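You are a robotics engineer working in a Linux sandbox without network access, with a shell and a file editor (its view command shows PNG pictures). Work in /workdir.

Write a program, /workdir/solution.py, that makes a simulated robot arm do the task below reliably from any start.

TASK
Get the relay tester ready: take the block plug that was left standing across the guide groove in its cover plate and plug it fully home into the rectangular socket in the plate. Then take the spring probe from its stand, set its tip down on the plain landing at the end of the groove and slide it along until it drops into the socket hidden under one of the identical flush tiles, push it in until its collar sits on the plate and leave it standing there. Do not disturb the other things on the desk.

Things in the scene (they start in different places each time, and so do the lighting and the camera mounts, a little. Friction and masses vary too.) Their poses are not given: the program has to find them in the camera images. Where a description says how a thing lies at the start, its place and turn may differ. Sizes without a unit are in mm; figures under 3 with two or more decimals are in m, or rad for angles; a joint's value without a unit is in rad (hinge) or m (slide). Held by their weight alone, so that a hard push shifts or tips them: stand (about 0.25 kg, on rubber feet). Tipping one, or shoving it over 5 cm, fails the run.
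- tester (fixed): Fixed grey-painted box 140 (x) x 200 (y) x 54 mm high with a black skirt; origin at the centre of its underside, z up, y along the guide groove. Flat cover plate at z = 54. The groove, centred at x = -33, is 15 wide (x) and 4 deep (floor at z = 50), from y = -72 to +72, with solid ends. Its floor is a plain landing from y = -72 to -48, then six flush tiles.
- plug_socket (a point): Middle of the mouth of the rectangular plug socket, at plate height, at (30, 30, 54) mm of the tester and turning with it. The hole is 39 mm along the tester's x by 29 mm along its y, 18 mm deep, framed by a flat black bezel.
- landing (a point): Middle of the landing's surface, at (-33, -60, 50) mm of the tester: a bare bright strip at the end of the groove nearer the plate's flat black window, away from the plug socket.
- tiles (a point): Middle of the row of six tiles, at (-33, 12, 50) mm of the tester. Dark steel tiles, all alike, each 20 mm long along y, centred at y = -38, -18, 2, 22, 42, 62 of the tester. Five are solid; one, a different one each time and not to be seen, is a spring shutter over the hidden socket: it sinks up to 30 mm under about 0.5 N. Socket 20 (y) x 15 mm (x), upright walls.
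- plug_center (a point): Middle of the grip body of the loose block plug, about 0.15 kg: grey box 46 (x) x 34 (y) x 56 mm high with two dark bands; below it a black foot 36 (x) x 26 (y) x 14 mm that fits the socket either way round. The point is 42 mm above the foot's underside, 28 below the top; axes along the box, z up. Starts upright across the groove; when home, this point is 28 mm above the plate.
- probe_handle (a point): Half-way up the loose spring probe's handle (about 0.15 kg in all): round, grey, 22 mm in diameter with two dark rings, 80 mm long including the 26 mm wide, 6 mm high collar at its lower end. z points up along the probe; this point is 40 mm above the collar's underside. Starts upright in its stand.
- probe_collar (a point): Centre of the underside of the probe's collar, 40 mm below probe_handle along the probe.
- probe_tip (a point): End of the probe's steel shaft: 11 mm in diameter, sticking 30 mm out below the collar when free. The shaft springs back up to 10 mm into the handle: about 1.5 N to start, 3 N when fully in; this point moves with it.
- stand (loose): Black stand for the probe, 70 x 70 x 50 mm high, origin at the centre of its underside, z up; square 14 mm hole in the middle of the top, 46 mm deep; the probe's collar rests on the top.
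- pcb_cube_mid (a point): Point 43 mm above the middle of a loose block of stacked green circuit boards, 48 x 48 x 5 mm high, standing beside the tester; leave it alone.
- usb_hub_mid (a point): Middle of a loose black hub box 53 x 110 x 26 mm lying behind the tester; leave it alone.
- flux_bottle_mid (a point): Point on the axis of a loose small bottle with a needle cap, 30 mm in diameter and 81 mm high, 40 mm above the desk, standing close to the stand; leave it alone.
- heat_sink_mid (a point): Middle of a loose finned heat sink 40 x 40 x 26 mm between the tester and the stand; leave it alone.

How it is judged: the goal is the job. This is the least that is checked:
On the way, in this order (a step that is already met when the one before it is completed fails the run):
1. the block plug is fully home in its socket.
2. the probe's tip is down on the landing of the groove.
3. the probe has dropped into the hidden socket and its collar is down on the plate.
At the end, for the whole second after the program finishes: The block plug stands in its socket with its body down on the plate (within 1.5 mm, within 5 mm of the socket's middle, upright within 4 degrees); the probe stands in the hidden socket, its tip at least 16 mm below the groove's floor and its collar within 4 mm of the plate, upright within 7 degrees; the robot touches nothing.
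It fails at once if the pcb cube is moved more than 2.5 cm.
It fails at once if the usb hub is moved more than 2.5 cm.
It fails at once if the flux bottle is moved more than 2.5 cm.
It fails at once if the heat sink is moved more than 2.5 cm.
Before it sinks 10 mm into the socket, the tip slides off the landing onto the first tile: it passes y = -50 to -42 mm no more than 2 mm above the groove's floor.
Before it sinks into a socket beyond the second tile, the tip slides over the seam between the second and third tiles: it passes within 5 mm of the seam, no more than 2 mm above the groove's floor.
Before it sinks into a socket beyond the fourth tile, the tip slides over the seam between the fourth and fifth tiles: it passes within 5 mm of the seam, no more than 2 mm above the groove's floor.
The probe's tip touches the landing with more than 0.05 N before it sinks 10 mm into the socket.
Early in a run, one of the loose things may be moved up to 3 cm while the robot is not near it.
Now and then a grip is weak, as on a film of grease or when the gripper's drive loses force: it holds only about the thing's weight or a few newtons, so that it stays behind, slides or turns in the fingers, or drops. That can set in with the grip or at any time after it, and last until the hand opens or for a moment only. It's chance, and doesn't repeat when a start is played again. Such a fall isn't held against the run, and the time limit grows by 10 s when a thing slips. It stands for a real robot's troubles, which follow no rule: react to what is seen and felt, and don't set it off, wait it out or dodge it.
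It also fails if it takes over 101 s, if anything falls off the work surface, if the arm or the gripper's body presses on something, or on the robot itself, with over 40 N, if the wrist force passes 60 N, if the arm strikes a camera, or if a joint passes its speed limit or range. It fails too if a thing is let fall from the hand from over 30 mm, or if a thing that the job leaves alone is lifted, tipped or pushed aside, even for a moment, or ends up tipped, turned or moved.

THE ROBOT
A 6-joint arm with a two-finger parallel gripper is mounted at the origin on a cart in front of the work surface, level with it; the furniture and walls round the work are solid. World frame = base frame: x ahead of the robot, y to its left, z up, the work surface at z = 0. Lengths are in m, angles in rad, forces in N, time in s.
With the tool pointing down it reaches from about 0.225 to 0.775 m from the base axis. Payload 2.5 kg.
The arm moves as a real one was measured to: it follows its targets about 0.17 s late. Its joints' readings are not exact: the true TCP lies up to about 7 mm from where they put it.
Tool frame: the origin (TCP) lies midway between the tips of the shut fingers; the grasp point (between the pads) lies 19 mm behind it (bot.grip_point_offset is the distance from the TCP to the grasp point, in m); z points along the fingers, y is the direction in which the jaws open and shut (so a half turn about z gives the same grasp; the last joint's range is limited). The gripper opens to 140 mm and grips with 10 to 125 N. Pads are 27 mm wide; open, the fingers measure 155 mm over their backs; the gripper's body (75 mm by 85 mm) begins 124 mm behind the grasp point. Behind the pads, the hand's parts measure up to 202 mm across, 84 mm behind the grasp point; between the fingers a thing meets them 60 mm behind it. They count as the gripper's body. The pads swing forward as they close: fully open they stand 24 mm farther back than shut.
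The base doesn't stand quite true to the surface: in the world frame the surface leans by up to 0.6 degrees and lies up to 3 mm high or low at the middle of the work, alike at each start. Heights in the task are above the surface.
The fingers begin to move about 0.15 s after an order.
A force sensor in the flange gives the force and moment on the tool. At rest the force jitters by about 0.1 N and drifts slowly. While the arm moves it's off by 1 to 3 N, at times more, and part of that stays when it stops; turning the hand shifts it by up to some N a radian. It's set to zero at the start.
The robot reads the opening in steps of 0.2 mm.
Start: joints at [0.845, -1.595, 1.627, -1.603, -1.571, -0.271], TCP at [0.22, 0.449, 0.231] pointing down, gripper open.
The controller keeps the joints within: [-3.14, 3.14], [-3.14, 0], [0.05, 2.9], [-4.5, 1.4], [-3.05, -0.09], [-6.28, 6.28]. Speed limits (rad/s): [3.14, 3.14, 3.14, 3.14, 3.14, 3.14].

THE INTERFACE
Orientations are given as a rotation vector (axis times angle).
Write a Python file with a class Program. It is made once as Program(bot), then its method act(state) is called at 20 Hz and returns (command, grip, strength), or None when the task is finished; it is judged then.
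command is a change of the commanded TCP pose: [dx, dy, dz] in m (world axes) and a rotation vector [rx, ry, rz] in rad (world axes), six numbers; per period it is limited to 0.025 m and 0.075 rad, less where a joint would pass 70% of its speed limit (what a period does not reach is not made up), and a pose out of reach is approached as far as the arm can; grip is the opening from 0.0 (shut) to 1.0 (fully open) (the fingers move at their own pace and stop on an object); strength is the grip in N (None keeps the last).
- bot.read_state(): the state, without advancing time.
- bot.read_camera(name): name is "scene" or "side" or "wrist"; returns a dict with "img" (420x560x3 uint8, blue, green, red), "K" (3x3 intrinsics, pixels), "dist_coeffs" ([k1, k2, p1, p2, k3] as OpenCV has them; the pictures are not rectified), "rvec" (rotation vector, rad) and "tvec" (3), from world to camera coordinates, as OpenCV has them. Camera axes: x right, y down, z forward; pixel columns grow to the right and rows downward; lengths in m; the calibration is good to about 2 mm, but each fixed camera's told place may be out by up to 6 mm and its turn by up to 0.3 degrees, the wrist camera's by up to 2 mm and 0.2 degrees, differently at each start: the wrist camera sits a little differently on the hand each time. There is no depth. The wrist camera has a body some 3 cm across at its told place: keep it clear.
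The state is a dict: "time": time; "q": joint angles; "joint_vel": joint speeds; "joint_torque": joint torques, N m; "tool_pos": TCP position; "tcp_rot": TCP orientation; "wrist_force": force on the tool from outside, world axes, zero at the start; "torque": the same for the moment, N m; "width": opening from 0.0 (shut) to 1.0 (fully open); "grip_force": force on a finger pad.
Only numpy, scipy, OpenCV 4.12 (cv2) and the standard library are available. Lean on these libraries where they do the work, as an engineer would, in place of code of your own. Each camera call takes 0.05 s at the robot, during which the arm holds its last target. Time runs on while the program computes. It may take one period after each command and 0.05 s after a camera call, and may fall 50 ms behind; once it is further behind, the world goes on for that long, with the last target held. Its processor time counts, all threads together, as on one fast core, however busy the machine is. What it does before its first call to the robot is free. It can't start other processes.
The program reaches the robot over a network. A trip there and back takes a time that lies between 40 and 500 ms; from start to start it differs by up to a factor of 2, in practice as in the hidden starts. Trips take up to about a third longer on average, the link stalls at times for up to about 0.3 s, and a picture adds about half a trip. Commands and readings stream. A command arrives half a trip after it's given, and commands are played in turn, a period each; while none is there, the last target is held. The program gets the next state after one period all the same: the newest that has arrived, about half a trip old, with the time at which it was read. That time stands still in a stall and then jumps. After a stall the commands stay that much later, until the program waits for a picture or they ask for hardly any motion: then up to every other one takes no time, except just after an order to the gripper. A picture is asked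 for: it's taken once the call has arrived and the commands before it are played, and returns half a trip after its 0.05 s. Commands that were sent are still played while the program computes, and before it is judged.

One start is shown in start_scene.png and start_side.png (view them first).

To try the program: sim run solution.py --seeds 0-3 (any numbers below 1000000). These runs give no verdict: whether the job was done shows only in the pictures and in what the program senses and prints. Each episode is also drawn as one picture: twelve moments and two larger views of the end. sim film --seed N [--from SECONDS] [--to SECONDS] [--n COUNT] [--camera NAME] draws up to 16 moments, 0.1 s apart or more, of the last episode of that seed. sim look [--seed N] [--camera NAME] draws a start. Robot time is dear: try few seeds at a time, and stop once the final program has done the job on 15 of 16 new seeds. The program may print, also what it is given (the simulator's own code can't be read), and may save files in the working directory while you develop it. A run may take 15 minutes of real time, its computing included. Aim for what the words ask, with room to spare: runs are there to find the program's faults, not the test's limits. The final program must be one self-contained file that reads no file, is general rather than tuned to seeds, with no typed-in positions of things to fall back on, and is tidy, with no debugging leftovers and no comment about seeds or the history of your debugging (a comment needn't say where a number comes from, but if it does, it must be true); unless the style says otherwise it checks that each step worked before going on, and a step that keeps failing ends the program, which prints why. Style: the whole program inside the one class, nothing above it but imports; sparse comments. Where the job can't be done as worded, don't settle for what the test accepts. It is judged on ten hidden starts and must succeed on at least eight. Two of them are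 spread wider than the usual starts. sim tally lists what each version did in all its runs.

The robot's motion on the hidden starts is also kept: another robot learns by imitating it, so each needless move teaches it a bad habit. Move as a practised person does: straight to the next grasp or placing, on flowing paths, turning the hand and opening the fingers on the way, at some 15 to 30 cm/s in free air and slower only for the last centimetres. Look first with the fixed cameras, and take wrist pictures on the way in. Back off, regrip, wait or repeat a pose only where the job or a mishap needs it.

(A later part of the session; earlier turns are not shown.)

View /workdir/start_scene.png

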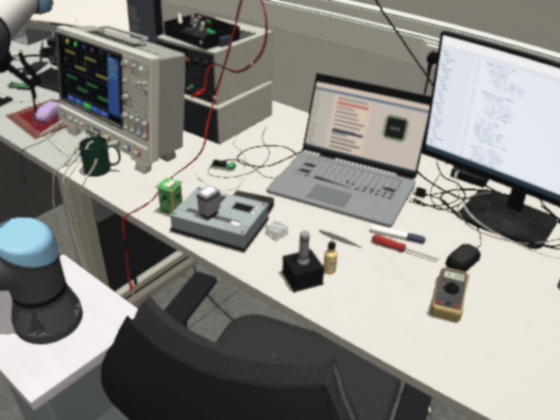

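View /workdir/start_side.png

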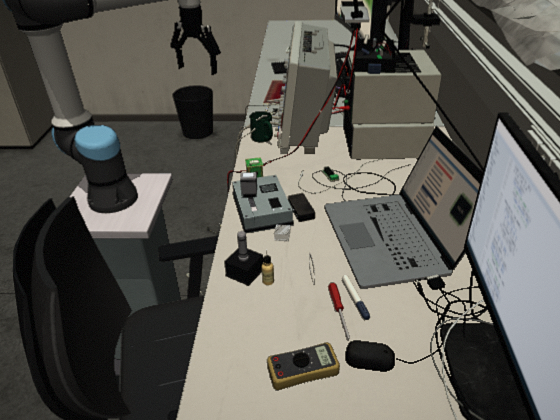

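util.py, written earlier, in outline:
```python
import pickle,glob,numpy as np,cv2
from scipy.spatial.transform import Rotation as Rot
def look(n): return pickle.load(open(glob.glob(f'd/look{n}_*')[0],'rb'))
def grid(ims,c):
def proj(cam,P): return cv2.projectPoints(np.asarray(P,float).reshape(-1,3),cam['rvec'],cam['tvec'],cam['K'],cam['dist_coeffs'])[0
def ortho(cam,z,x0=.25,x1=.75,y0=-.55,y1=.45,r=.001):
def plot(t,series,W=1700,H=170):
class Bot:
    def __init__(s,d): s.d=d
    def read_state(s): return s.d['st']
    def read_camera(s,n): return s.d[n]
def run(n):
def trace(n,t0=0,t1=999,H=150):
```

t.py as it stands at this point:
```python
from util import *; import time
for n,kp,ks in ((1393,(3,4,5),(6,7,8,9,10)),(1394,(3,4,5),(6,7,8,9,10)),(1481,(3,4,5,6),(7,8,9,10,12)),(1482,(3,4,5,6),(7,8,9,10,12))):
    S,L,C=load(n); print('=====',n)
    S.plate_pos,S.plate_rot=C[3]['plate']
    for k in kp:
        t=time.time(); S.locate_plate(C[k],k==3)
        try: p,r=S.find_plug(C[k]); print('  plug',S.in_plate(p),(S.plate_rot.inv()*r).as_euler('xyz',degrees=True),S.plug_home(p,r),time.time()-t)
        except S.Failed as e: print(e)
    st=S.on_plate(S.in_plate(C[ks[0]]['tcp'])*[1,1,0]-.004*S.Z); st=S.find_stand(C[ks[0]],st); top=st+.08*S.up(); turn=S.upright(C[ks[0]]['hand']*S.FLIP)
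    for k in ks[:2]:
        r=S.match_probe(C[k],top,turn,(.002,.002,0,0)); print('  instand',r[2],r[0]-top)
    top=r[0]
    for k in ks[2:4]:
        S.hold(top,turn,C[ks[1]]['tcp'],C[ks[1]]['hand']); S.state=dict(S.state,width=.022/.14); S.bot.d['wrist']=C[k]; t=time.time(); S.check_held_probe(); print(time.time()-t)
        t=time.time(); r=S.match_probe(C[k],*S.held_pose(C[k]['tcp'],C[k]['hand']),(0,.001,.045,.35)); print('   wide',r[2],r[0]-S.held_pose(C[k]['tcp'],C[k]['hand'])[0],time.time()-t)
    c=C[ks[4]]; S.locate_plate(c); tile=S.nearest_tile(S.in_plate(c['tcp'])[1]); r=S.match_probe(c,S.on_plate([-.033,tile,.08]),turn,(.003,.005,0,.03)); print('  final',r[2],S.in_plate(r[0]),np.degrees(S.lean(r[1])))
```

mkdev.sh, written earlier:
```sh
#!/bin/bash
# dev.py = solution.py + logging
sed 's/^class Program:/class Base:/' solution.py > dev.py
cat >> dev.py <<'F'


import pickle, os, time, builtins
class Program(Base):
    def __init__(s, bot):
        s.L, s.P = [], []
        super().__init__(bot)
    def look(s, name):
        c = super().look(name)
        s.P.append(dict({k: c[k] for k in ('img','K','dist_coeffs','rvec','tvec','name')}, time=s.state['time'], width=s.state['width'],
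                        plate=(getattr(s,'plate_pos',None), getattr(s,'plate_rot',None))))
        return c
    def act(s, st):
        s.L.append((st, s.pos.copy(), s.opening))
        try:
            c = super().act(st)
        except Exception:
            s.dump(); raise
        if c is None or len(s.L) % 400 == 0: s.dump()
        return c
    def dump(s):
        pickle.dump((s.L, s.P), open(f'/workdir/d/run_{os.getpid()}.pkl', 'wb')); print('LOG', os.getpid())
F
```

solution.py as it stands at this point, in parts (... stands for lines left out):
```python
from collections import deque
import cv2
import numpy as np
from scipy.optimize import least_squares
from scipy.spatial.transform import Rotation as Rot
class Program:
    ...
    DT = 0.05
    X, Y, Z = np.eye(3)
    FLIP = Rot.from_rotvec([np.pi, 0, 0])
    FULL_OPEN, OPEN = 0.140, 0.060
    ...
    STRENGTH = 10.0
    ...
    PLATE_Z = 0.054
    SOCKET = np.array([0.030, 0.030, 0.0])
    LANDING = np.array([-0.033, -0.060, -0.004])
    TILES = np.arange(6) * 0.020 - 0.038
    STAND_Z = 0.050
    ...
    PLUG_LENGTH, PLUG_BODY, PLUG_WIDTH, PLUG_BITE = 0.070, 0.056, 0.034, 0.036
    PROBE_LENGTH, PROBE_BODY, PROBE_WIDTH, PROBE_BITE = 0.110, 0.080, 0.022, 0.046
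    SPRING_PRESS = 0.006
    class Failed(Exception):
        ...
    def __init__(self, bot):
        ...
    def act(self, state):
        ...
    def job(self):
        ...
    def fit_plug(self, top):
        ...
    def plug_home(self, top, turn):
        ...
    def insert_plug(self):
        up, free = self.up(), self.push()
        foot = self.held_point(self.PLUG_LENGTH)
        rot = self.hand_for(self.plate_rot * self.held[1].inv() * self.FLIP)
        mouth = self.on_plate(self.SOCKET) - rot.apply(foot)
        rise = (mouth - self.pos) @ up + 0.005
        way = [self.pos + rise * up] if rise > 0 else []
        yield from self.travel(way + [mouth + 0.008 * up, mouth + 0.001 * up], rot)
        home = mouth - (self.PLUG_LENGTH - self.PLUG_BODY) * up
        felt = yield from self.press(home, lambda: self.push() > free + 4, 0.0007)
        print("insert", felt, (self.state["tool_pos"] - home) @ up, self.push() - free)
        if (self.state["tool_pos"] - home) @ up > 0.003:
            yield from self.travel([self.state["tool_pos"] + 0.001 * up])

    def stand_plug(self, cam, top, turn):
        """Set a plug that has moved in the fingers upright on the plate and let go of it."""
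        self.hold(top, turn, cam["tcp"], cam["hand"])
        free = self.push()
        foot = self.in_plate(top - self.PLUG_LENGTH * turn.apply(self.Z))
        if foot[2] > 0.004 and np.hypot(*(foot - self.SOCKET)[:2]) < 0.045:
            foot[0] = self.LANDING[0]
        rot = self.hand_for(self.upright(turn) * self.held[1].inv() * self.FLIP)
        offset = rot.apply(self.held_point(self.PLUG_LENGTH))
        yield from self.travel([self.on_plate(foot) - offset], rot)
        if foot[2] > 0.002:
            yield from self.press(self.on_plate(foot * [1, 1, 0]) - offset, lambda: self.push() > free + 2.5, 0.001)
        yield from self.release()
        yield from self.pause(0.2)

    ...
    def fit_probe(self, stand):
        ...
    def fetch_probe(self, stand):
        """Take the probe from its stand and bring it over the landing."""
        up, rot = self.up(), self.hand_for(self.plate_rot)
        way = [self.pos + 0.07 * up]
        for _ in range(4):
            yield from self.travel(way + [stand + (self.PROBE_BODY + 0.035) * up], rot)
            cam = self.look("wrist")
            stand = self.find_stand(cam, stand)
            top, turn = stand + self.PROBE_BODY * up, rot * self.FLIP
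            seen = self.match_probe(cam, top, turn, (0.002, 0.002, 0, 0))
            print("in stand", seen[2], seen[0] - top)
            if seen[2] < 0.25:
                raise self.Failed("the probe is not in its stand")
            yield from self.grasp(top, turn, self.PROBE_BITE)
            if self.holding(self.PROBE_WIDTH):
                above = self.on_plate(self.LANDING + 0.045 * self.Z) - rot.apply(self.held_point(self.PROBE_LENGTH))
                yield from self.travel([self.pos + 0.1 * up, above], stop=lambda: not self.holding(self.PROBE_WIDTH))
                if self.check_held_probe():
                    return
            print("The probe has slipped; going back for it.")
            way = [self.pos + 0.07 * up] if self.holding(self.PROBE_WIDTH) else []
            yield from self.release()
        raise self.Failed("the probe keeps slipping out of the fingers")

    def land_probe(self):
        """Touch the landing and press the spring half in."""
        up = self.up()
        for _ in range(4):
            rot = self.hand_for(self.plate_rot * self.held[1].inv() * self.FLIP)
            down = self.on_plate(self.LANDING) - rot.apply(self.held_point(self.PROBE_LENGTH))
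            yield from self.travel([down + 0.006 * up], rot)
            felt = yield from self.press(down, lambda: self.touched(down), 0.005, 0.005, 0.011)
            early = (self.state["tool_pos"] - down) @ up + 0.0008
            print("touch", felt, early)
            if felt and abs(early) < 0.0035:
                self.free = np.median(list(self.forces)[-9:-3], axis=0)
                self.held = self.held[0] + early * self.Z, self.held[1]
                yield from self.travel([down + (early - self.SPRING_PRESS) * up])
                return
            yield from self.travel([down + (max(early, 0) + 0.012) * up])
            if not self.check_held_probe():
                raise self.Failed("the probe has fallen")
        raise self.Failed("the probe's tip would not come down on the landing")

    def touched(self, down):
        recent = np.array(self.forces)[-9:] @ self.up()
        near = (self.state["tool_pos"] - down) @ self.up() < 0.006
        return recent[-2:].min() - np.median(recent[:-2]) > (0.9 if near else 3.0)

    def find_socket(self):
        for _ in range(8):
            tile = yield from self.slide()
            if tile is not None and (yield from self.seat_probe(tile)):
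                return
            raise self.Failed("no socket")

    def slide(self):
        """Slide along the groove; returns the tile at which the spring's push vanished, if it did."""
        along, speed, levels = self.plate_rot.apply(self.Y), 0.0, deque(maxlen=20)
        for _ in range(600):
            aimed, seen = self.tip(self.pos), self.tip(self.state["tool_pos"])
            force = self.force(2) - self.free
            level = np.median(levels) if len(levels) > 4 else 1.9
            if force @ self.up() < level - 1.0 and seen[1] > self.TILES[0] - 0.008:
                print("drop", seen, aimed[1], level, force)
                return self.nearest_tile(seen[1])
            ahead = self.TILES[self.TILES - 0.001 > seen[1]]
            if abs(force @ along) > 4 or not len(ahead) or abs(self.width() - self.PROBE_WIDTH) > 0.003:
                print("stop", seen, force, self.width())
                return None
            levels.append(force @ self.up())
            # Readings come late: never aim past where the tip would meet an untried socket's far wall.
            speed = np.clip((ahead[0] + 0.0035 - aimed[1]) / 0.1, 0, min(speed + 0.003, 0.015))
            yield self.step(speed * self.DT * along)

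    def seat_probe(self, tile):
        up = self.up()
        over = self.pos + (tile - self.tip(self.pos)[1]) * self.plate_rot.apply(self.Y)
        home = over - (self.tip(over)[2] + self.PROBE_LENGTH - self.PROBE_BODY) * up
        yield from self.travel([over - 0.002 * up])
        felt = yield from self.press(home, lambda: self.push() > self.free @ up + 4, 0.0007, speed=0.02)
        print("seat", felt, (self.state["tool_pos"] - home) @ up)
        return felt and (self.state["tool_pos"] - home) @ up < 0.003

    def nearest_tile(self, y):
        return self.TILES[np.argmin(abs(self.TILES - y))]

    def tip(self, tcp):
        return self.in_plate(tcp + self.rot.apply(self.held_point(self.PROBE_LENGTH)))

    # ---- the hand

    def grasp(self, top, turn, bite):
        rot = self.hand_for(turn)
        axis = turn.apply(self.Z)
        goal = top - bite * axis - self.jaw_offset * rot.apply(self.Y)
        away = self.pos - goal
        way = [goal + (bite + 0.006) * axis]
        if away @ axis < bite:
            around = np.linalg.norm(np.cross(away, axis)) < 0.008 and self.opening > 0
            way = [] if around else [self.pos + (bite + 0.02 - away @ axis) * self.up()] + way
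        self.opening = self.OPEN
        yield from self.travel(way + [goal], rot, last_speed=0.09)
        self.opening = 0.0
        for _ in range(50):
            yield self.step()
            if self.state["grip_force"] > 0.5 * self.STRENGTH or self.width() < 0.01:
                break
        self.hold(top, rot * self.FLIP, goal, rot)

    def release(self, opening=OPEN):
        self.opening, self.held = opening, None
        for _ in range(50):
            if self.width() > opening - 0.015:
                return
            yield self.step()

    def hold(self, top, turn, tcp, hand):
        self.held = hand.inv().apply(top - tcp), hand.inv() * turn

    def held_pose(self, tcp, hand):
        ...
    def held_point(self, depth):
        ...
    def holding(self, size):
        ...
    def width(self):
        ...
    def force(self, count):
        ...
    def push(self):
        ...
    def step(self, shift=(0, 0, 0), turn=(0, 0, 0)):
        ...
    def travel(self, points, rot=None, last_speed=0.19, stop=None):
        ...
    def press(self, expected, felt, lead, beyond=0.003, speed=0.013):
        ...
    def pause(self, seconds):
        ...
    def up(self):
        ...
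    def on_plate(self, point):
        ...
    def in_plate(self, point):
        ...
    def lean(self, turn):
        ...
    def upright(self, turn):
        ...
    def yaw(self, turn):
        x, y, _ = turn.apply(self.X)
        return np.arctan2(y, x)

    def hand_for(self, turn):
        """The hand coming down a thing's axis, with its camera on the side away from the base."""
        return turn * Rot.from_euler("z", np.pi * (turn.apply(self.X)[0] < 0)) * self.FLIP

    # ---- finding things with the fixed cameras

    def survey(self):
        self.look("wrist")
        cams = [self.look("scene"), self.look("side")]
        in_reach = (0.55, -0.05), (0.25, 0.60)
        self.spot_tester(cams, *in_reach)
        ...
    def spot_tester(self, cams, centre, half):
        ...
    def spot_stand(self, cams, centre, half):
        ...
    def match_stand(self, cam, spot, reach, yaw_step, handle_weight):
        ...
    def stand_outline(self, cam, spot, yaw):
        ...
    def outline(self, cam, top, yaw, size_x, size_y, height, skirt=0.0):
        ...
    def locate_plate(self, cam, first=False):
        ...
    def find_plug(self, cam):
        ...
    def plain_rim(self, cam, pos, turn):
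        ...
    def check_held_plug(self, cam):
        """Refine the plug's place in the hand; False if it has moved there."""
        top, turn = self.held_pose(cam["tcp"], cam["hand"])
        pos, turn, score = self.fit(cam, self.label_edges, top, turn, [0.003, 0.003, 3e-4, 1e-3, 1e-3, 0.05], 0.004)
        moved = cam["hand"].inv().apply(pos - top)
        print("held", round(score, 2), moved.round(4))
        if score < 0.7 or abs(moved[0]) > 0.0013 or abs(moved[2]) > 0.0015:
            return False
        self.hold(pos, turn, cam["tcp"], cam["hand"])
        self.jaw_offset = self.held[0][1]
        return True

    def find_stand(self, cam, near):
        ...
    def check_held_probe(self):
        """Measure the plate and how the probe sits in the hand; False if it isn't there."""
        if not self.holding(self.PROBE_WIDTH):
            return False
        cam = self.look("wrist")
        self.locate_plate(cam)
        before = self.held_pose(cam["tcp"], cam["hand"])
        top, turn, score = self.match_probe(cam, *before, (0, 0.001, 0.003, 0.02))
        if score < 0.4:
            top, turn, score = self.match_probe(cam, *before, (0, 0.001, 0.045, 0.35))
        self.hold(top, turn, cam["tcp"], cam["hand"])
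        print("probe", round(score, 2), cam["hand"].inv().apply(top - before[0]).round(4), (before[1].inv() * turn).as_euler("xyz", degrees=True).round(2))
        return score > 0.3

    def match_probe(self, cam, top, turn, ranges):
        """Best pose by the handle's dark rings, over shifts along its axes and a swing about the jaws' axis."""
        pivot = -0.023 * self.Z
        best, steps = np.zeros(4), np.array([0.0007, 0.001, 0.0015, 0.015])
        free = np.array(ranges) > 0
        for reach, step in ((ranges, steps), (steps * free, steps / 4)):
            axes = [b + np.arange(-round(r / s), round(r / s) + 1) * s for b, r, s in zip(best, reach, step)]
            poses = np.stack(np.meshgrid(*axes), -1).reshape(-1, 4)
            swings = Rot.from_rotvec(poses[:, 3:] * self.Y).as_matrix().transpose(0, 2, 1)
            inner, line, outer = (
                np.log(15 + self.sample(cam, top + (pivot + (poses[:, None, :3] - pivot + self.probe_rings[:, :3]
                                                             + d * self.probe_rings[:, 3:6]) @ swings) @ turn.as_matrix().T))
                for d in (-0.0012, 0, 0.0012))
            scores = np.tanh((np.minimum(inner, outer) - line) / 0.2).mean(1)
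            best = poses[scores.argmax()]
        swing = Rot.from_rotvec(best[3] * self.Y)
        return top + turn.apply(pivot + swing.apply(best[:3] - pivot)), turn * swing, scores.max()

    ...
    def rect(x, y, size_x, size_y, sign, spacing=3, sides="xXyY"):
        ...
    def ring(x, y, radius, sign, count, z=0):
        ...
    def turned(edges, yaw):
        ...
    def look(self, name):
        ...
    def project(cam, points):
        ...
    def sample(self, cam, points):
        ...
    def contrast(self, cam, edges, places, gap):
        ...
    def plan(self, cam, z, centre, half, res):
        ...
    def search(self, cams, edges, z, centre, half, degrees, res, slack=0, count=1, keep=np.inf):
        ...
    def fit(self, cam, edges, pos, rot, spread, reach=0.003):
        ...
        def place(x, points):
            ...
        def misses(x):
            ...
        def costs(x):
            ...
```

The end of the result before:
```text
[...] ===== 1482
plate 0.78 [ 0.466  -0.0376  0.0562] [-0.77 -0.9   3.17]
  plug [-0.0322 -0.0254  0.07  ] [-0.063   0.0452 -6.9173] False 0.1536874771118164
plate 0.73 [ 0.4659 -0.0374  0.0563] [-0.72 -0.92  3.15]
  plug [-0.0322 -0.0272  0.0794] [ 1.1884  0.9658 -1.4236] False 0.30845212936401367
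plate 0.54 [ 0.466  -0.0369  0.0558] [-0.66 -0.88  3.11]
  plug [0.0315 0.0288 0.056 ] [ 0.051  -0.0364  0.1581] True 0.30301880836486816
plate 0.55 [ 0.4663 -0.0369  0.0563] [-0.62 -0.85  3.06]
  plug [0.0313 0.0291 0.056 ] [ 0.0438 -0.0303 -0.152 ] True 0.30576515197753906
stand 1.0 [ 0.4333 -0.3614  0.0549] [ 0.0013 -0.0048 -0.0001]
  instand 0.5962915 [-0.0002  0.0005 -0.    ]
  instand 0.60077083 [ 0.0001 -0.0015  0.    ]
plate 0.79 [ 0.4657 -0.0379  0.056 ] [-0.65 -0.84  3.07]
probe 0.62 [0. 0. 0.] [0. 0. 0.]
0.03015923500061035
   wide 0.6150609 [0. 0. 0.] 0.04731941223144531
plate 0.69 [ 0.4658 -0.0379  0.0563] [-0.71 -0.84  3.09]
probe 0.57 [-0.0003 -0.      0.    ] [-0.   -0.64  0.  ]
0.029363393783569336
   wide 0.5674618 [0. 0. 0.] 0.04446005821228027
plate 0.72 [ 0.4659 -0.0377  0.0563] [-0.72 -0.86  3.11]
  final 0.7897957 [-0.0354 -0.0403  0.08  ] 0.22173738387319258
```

```bash
cd /workdir; ./mkdev.sh; sim run dev.py --seeds 0,5,6,9 | tee o.txt; cat > tr.py <<'E'
from util import *; import re,sys
ids=sys.argv[1:] or re.findall(r'LOG (\d+)',open('o.txt').read())[:2]
cv2.imwrite('a.png',np.vstack([trace(n,3) for n in ids]))
E
python3 tr.py
```

View /workdir/a.png

```text
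seed 0: ran (34.61 s, 0.83 s of it while the program computed)
  peaks (forces smoothed over 0.04 s; joint_speed as a share of its limit): {'wrist_N': 13.68, 'joint_speed': 0.22}
  printed:
    LOG 1654
    plate 0.74 [0.4661 0.002  0.0562] [-0.28 -1.2   6.24]
    plug 4.3417 False [-0.0317  0.0485  0.07  ] [  0.1   0.  -11.8]
    plate 0.69 [0.4655 0.0022 0.0562] [-0.27 -1.23  6.26]
    held 0.94 [-0.0004  0.002  -0.    ]
    plug 6.7 True [-0.032   0.0465  0.0772] [  0.1   0.1 -12. ]
    insert True -0.000388197606230326 4.691037352866561
    plate 0.63 [0.466  0.0019 0.0558] [-0.33 -1.24  6.18]
    held 0.97 [-0.0001 -0.     -0.0001]
    plug 10.4417 True [0.0297 0.0302 0.0561] [ 0.  -0.1  0.5]
    stand 1.0 [ 0.5109 -0.261   0.0541] [ 0.0039 -0.0011  0.0005]
    in stand 0.4540002 [1.20206148e-04 5.15921202e-04 8.91593710e-07]
    plate 0.83 [0.4651 0.0011 0.0557] [-0.36 -1.2   6.23]
    probe 0.76 [0. 0. 0.] [0. 0. 0.]
    touch True 0.00033199611541596903
    drop [-0.03307793  0.0579162  -0.01006954] 0.06426237399131048 2.3980799826034254 [-0.29284755  1.07464635  0.58072682]
    seat True 6.465696212615277e-05
    plate 0.66 [0.4659 0.0021 0.0564] [-0.37 -1.19  6.26]
    final 0.72812915 [-0.03370047  0.06125044  0.07999975] 0.00025066612379156676
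    Done: the plug is home and the probe stands in the hidden socket.
seed 5: ran (25.12 s, 0.82 s of it while the program computed)
  peaks (forces smoothed over 0.04 s; joint_speed as a share of its limit): {'wrist_N': 9.07, 'joint_speed': 0.2}
  printed:
    LOG 1656
    plate 0.83 [0.5293 0.0555 0.0556] [-0.43 -1.    6.77]
    plug 3.9583 False [-0.0333  0.0491  0.07  ] [-0.   0.  11.1]
    plate 0.74 [0.5293 0.0559 0.0556] [-0.38 -1.01  6.78]
    held 1.0 [0.0002 0.002  0.0001]
    plug 6.1833 True [-0.0328  0.0468  0.077 ] [-0.1  0.1 10.9]
    insert True -0.00037743239860935416 5.494465793392179
    plate 0.67 [0.529  0.0556 0.0548] [-0.48 -1.11  6.7 ]
    held 1.0 [-0.      0.      0.0001]
    plug 9.1667 True [0.0305 0.0302 0.0564] [0.1 0.1 0.1]
    stand 1.0 [ 0.5083 -0.3407  0.053 ] [ 0.0083 -0.0048  0.0004]
    in stand 0.496482 [-8.74275775e-05  7.44859985e-04 -6.32627568e-06]
    plate 0.84 [0.5287 0.0545 0.0543] [-0.51 -1.09  6.77]
    probe 0.68 [-0.     -0.     -0.0004] [0. 0. 0.]
    touch True 0.0008339582857774284
    drop [-0.03307931 -0.04245616 -0.01009006] -0.037500000000000026 2.2955135134532396 [-0.03205644  1.16638942  0.70002826]
    seat True -0.0001657516159055918
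    plate 0.81 [0.5287 0.0547 0.0546] [-0.56 -1.1   6.75]
    final 0.5383163 [-0.03273858 -0.03849991  0.07999872] 0.004020267233858629
    Done: the plug is home and the probe stands in the hidden socket.
seed 6: ran (28.6 s, 0.86 s of it while the program computed)
  peaks (forces smoothed over 0.04 s; joint_speed as a share of its limit): {'wrist_N': 12.52, 'joint_speed': 0.22}
  printed:
    LOG 1657
    plate 0.86 [ 0.5201 -0.0443  0.0578] [-0.56 -0.81 -4.01]
    plug 5.1 False [-0.0335 -0.0054  0.07  ] [ 0.1 -0.  -1.5]
    plate 0.82 [ 0.5199 -0.0443  0.0578] [-0.56 -0.9  -4.01]
    held 1.0 [-0.0001  0.002   0.0001]
    plug 7.5583 True [-0.0333 -0.0073  0.0771] [ 0.1  0.1 -1.3]
    insert True 0.00015384949819495885 4.77679150777851
    plate 0.69 [ 0.5202 -0.0441  0.0575] [-0.57 -0.94 -4.03]
    held 1.0 [-0.     -0.      0.0001]
    plug 11.0667 True [0.0301 0.0297 0.0563] [-0.  -0.   0.1]
    stand 1.0 [ 0.5155 -0.4105  0.057 ] [-0.0013 -0.0086 -0.0004]
    in stand 0.55732405 [-1.74544627e-04  1.22828193e-05 -2.88195263e-06]
    plate 0.83 [ 0.5195 -0.0448  0.0574] [-0.56 -0.96 -4.07]
    probe 0.71 [0.     0.0003 0.0004] [0. 0. 0.]
    touch True 0.00037984759367344845
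    drop [-0.03304292 -0.04269686 -0.01004183] -0.03599999999999975 2.3004833346838502 [0.0298327  1.12716516 0.81339611]
    seat True -3.82117633907481e-05
    plate 0.76 [ 0.5198 -0.0446  0.0576] [-0.57 -0.97 -3.96]
    final 0.6673041 [-0.03335047 -0.03824933  0.08000007] 0.00035602316225834035
    Done: the plug is home and the probe stands in the hidden socket.
seed 9: ran (15.15 s, 0.82 s of it while the program computed)
  peaks (forces smoothed over 0.04 s; joint_speed as a share of its limit): {'wrist_N': 9.41, 'joint_speed': 0.22}
  printed:
    LOG 1659
    plate 0.89 [0.518  0.0155 0.0563] [-0.64 -0.98 15.3 ]
    plug 4.45 False [-0.0329 -0.0147  0.07  ] [-0.   0.  -5.9]
    plate 0.84 [0.5173 0.0156 0.0565] [-0.68 -1.02 15.32]
    held 1.0 [-0.0005  0.0024 -0.0001]
    plug 6.6667 True [-0.033  -0.0173  0.0771] [ 0.   0.1 -5.6]
    insert True -0.00010316439235669801 6.616464690914177
    plate 0.59 [0.5178 0.0163 0.0564] [-0.71 -1.05 15.28]
    held 0.95 [ 0.0001  0.     -0.0001]
    plug 9.65 True [0.0296 0.0294 0.0561] [ 0.  -0.   0.2]
    stand 0.8 [ 0.5579 -0.4286  0.0562] [ 0.0071 -0.0076  0.0001]
    in stand 0.21404625 [1.02949870e-04 2.87273927e-04 1.21733726e-07]
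    Giving up: the probe is not in its stand
seed 0 drawn, picture: /workdir/pics/film_24_0.png
seed 5 drawn, picture: /workdir/pics/film_24_5.png
seed 6 drawn, picture: /workdir/pics/film_24_6.png
seed 9 drawn, picture: /workdir/pics/film_24_9.png
4 run
```

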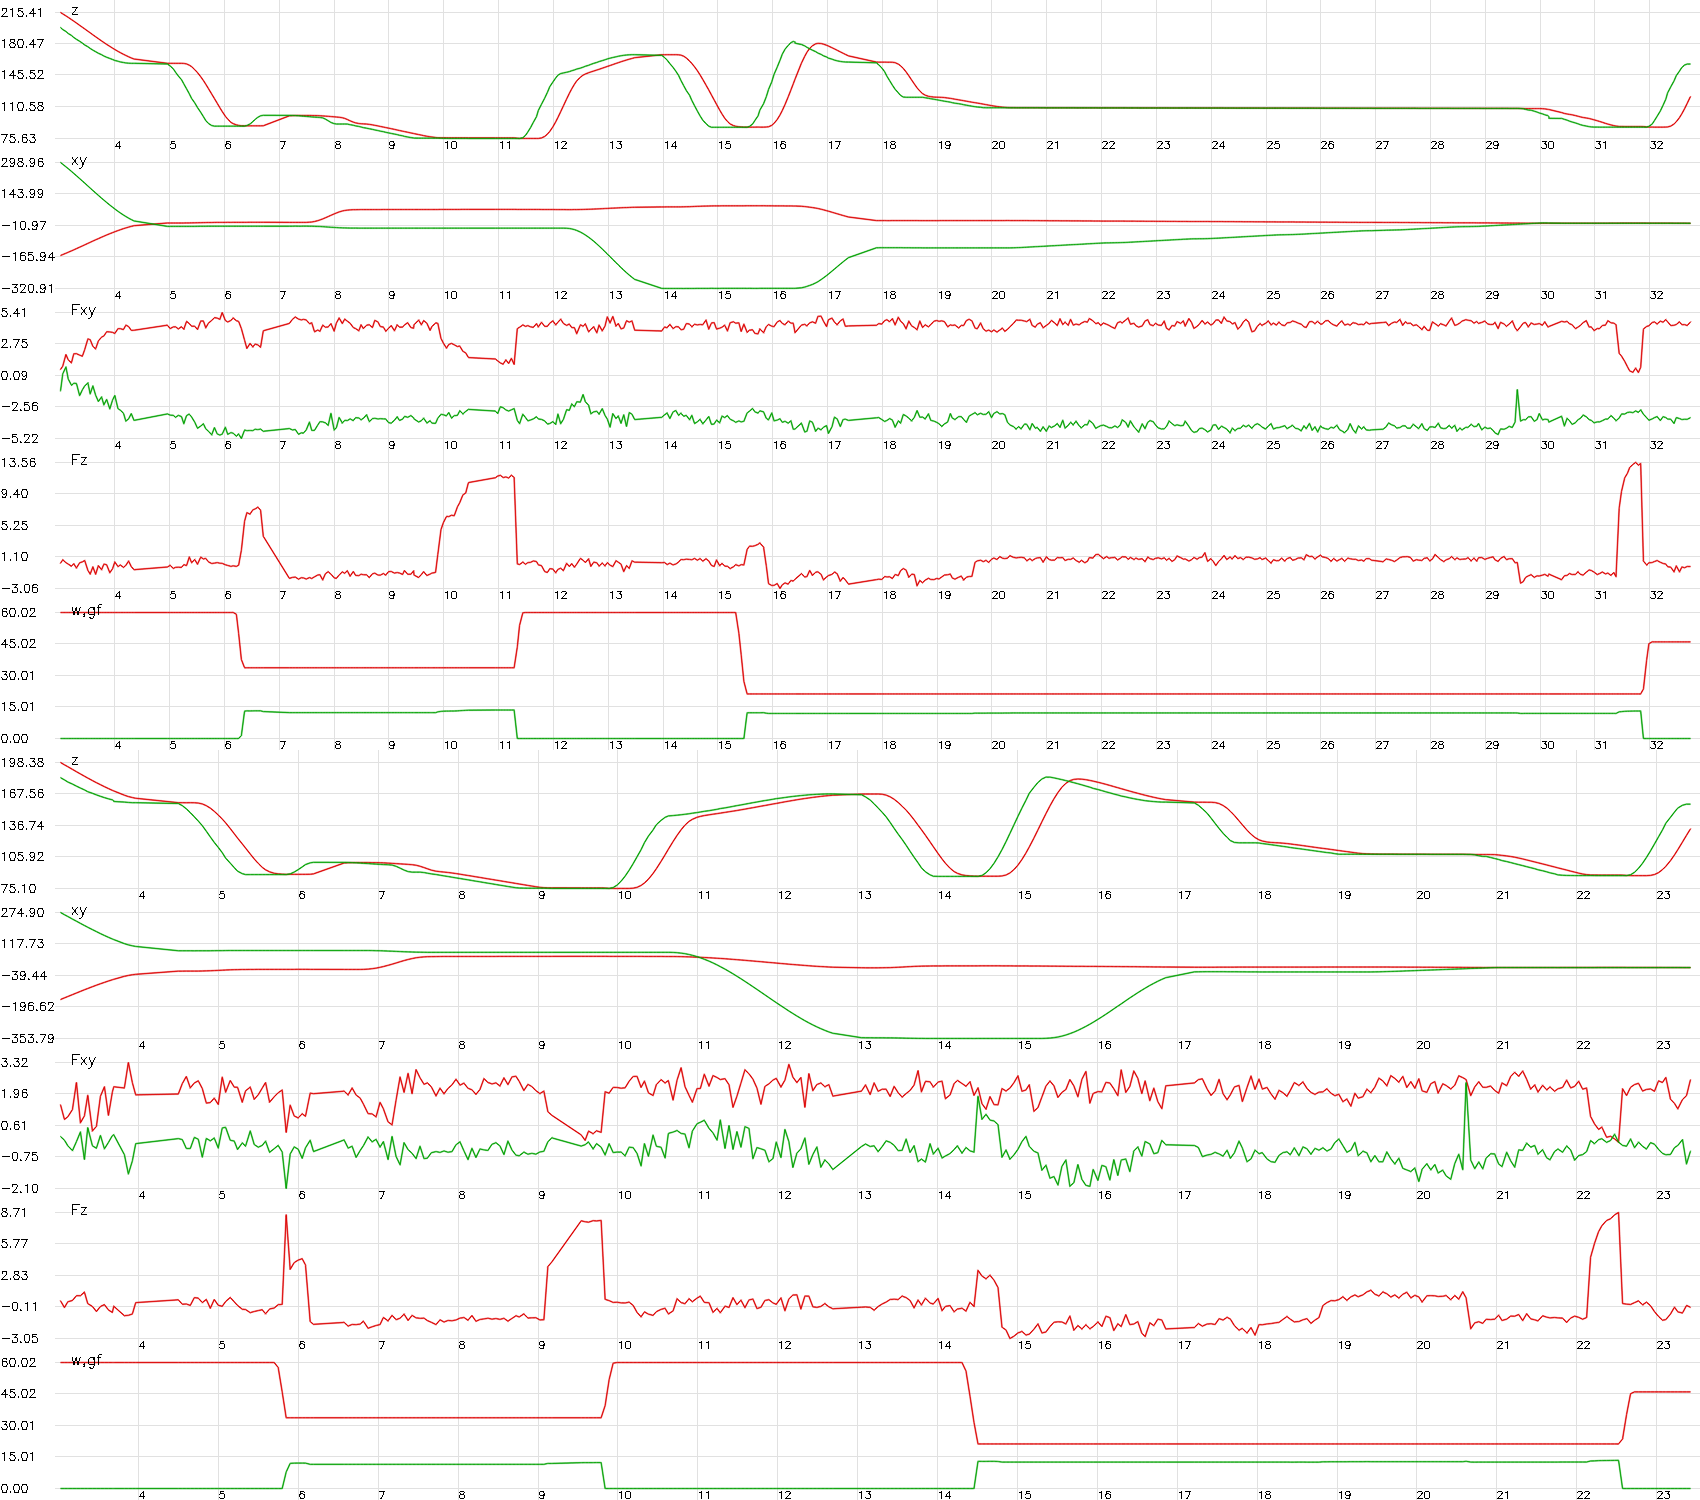

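```bash
cd /workdir; cat > pv.py <<'E'
from util import *; import sys
ims=[]
for n in sys.argv[1:]:
    L,P=run(n)
    for p in P[3:]:
        im=p['img'].copy(); cv2.putText(im,'%s %.1f %s'%(n,p['time'],p['name']),(5,20),0,.6,(0,0,255),2); ims.append(im)
cv2.imwrite('b.png',grid(ims,3 if len(ims)<10 else 4))
E
python3 pv.py 1659
```

View /workdir/b.png

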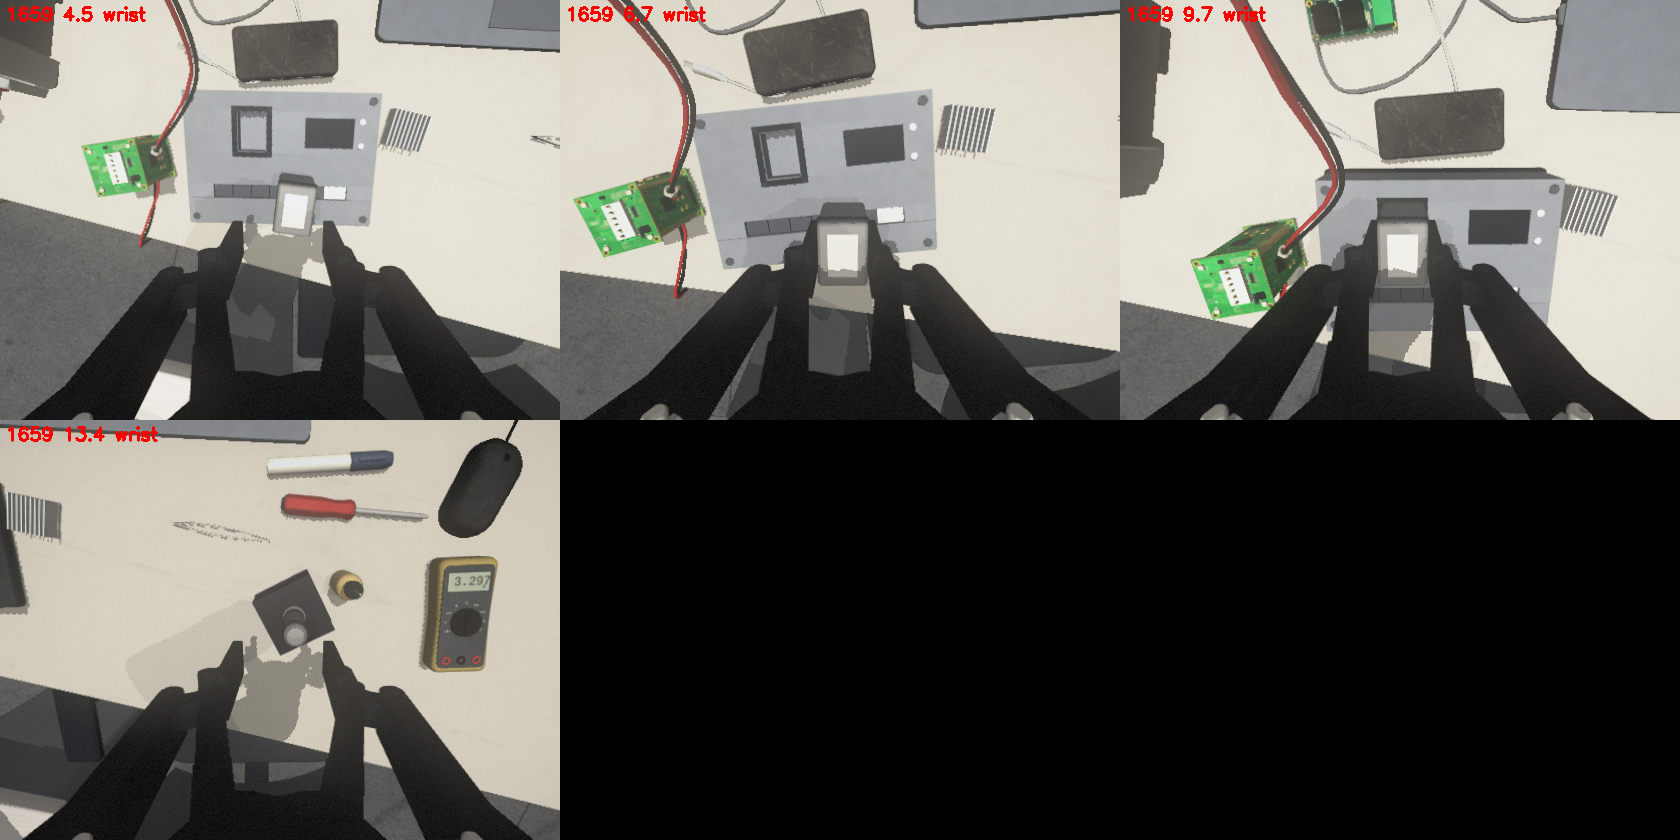

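```bash
cd /workdir; python3 - <<'E'
s=open('solution.py').read()
def rep(a,b):
    global s
    assert s.count(a)==1,(s.count(a),a); s=s.replace(a,b)
def body(start,end,new):
    global s
    a=s.index(start); b=s.index(end,a); s=s[:a]+new+s[b:]
body('    def find_socket','    def nearest_tile','''    def find_socket(self):
        up, wary = self.up(), False
        for _ in range(14):
            tile = yield from self.slide(wary)
            if tile is not None and (yield from self.seat_probe(tile)):
                return
            wary = True
            yield from self.pause(0.2)
            if not self.check_held_probe():
                raise self.Failed("the probe has fallen")
            tip = self.tip(self.state["tool_pos"])
            print("mishap", self.state["time"], tip)
            if tip[2] < self.LANDING[2] - 0.014:
                yield from self.seat_probe(self.nearest_tile(tip[1]), check=False)
                return
            if tip[1] > self.TILES[-1] - 0.002:
                print("The socket was missed; sliding again.")
                yield from self.travel([self.pos + 0.025 * up])
                yield from self.land_probe()
                continue
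            deep = self.held[0][2] < -0.06
            tip[[0, 2]] = self.LANDING[0], tip[2] if deep else self.LANDING[2] - self.SPRING_PRESS
            rot = self.hand_holding_upright()
            yield from self.travel([self.on_plate(tip) - rot.apply(self.held_point(self.PROBE_LENGTH))], rot)
            yield from self.pause(0.5)
        raise self.Failed("the hidden socket was not found")

    def slide(self, one_tile):
        """Slide along the groove; returns the tile at which the tip seems to have dropped, if any."""
        along, speed, levels = self.plate_rot.apply(self.Y), 0.0, deque(maxlen=20)
        last = self.nearest_tile(self.tip(self.pos)[1] + 0.013) if one_tile else self.TILES[-1]
        for _ in range(600):
            aimed, seen = self.tip(self.pos)[1], self.tip(self.state["tool_pos"])[1]
            force = self.force(2) - self.free
            level = np.median(levels) if len(levels) > 4 else 1.9
            tile = self.nearest_tile(seen)
            if force @ self.up() < level - 1.0:
                print("drop", seen, aimed, level, force)
                return tile if abs(seen - tile) < 0.007 else None
            if force @ along < -4:
                print("blocked", seen, aimed, level, force)
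                yield from self.travel([self.pos + (seen - aimed - 0.003) * along])
                yield from self.pause(0.5)
                return tile
            if seen > last - 0.001 or abs(self.width() - self.PROBE_WIDTH) > 0.003:
                break
            levels.append(force @ self.up())
            # Readings come late: never aim past where the tip would meet an untried socket's far wall.
            untried = self.TILES[self.TILES - 0.001 >= seen][0]
            limit = untried + (0.0 if one_tile else 0.0035)
            speed = np.clip((limit - aimed) / 0.1, 0, min(speed + 0.003, 0.015))
            yield self.step(speed * self.DT * along)
        return None

    def seat_probe(self, tile, check=True):
        up = self.up()
        over = self.pos + (tile - self.tip(self.pos)[1]) * self.plate_rot.apply(self.Y)
        home = over - (self.tip(over)[2] + self.PROBE_LENGTH - self.PROBE_BODY) * up
        yield from self.travel([over - 0.002 * check * up])
        if check and (self.force(4) - self.free) @ up > 1.5:
            return False
        felt = yield from self.press(home, lambda: self.push() > self.free @ up + 4, 0.0007, speed=0.02)
        print("seat", felt, (self.state["tool_pos"] - home) @ up)
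        return felt and (self.state["tool_pos"] - home) @ up < 0.003

''')
s=s.replace("rot = self.hand_for(self.plate_rot * self.held[1].inv() * self.FLIP)","rot = self.hand_holding_upright()")
rep("rot = self.hand_for(self.upright(turn) * self.held[1].inv() * self.FLIP)","rot = self.upright(turn) * self.held[1].inv()")
rep('''    # ---- finding things with the fixed''','''    def hand_holding_upright(self):
        return self.hand_for(self.plate_rot) * self.FLIP * self.held[1].inv()

    # ---- finding things with the fixed''')
rep('''        top, turn, score = self.match_probe(cam, *before, (0, 0.001, 0.003, 0.02))
        if score < 0.4:
            top, turn, score = self.match_probe(cam, *before, (0, 0.001, 0.045, 0.35))
''','''        top, turn, score = self.match_probe(cam, *before, (0, 0.001, 0.045, 0.3))
''')
body("            inner, line, outer = (","            scores = ",'''            inner, line, outer = (
                np.log(np.maximum(self.sample(cam, top + (pivot + (rings + d * outward) @ swings) @ axes) - black, 0) + 20)
                for d in (-0.0012, 0, 0.0012))
''')
rep("            axes = [b + np.arange","            grid = [b + np.arange")
rep("np.meshgrid(*axes), -1).reshape(-1, 4)","np.meshgrid(*grid), -1).reshape(-1, 4)")
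rep(".transpose(0, 2, 1)\n",".transpose(0, 2, 1)\n            rings = poses[:, None, :3] - pivot + self.probe_rings[:, :3]\n")
rep("        pivot = -0.023 * self.Z\n","""        pivot, outward, axes = -0.023 * self.Z, self.probe_rings[:, 3:6], turn.as_matrix().T
        black = np.percentile(self.plan(cam, top[2], top, (0.05, 0.05), 0.002)[0] - 15, 3)
""")
rep("if seen[2] < 0.25","if seen[2] < 0.15")
rep("if score < 0.7 or abs(moved[0])","if score < 0.5 or abs(moved[0])")
open('solution.py','w').write(s)
E
cat > t.py <<'E'
from util import *; import time
for n in (1654,1656,1657,1659):
    S,L,C=load(n); S.plate_pos,S.plate_rot=C[6]['plate']
    st=S.on_plate(S.in_plate(C[6]['tcp'])*[1,1,0]-.004*S.Z); st=S.find_stand(C[6],st); top=st+.08*S.up(); turn=S.upright(C[6]['hand']*S.FLIP)
    print([round(float(S.match_probe(C[6],top+d,turn,(.002,.002,0,0))[2]),2) for d in ([0,0,0],[0,.02,0],[0,-.02,0],[.02,0,0])])
    if len(C)>7:
        top=C[7]['tcp']+.046*S.up()
        print([round(float(S.match_probe(C[7],top+d,turn,(0,.001,.045,.3))[2]),2) for d in ([0,.002,0],[0,.03,0],[0,.06,0],[0.03,.04,0])])
S,L,C=load(1481);S.plate_pos,S.plate_rot=C[3]['plate'];S.locate_plate(C[3],True); top,turn=S.find_plug(C[3]); g=L[[i for i,l in enumerate(L) if l[2]==0][0]][1]
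rot=Rot.from_rotvec(L[[i for i,l in enumerate(L) if l[2]==0][0]+8][0]['tcp_rot']); S.hold(top,rot*S.FLIP,g,rot); print(S.check_held_plug(C[4]))
E
python3 t.py; ./mkdev.sh; cat > sm.sh <<'E'
grep -E '^seed.*(ran|stopped)|peaks|LOG|Giving|Done|slip|mishap|blocked|missed|Error|error|fall|^touch|^seat|^drop|^insert' o.txt | sed 's/(forces smoothed.*limit)//' | cut -c1-170
E
sim run dev.py --seeds 9-16 > o.txt; bash sm.sh
```

```text
stand 1.0 [ 0.5109 -0.261   0.0541] [ 0.0043 -0.0089  0.0005]
[0.54, -0.05, -0.14, 0.07]
[0.08, 0.08, 0.06, 0.09]
stand 0.79 [ 0.508  -0.3407  0.0525] [ 0.0073 -0.0104 -0.0001]
[0.58, -0.03, -0.06, 0.01]
[0.04, 0.08, 0.06, 0.11]
stand 1.0 [ 0.5155 -0.4105  0.057 ] [-0.0018 -0.0136 -0.0004]
[0.63, 0.01, -0.03, 0.03]
[0.05, 0.14, 0.07, 0.03]
stand 0.8 [ 0.5579 -0.4286  0.0562] [ 0.0072 -0.0122  0.0001]
[0.44, -0.03, -0.02, 0.01]
plate 0.81 [0.5293 0.0555 0.056 ] [-0.13 -0.89  6.74]
held 0.48 [-0.0001  0.0027  0.    ]
False
seed 9: ran (38.51 s, 0.8 s of it while the program computed)
  peaks : {'wrist_N': 10.1, 'joint_speed': 0.22}
    LOG 1791
    mishap 29.6583 [-0.04631493  0.06308996 -0.00493494]
    The socket was missed; sliding again.
    Done: the plug is home and the probe stands in the hidden socket.
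seed 10: ran (28.07 s, 0.82 s of it while the program computed)
  peaks : {'wrist_N': 10.44, 'joint_speed': 0.24}
    LOG 1794
    Done: the plug is home and the probe stands in the hidden socket.
seed 11: ran (32.69 s, 1.08 s of it while the program computed)
  peaks : {'wrist_N': 14.32, 'joint_speed': 0.25}
    LOG 1790
    The plug has slipped; taking a new grip.
    Done: the plug is home and the probe stands in the hidden socket.
seed 12: ran (33.42 s, 0.82 s of it while the program computed)
  peaks : {'wrist_N': 13.55, 'joint_speed': 0.22}
    LOG 1793
    The probe has slipped; going back for it.
    Done: the plug is home and the probe stands in the hidden socket.
seed 13: ran (27.68 s, 0.83 s of it while the program computed)
  peaks : {'wrist_N': 13.77, 'joint_speed': 0.24}
    LOG 1852
    Done: the plug is home and the probe stands in the hidden socket.
seed 14: ran (26.7 s, 0.85 s of it while the program computed)
  peaks : {'wrist_N': 12.21, 'joint_speed': 0.23}
    LOG 1861
    Done: the plug is home and the probe stands in the hidden socket.
seed 15: ran (15.58 s, 1.52 s of it while the program computed)
  peaks : {'wrist_N': 19.79, 'joint_speed': 0.27}
    LOG 1869
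    The plug has slipped; taking a new grip.
    Giving up: the plug is not to be seen upright
seed 16: ran (33.73 s, 0.82 s of it while the program computed)
  peaks : {'wrist_N': 19.84, 'joint_speed': 0.22}
    LOG 1877
    Done: the plug is home and the probe stands in the hidden socket.
```

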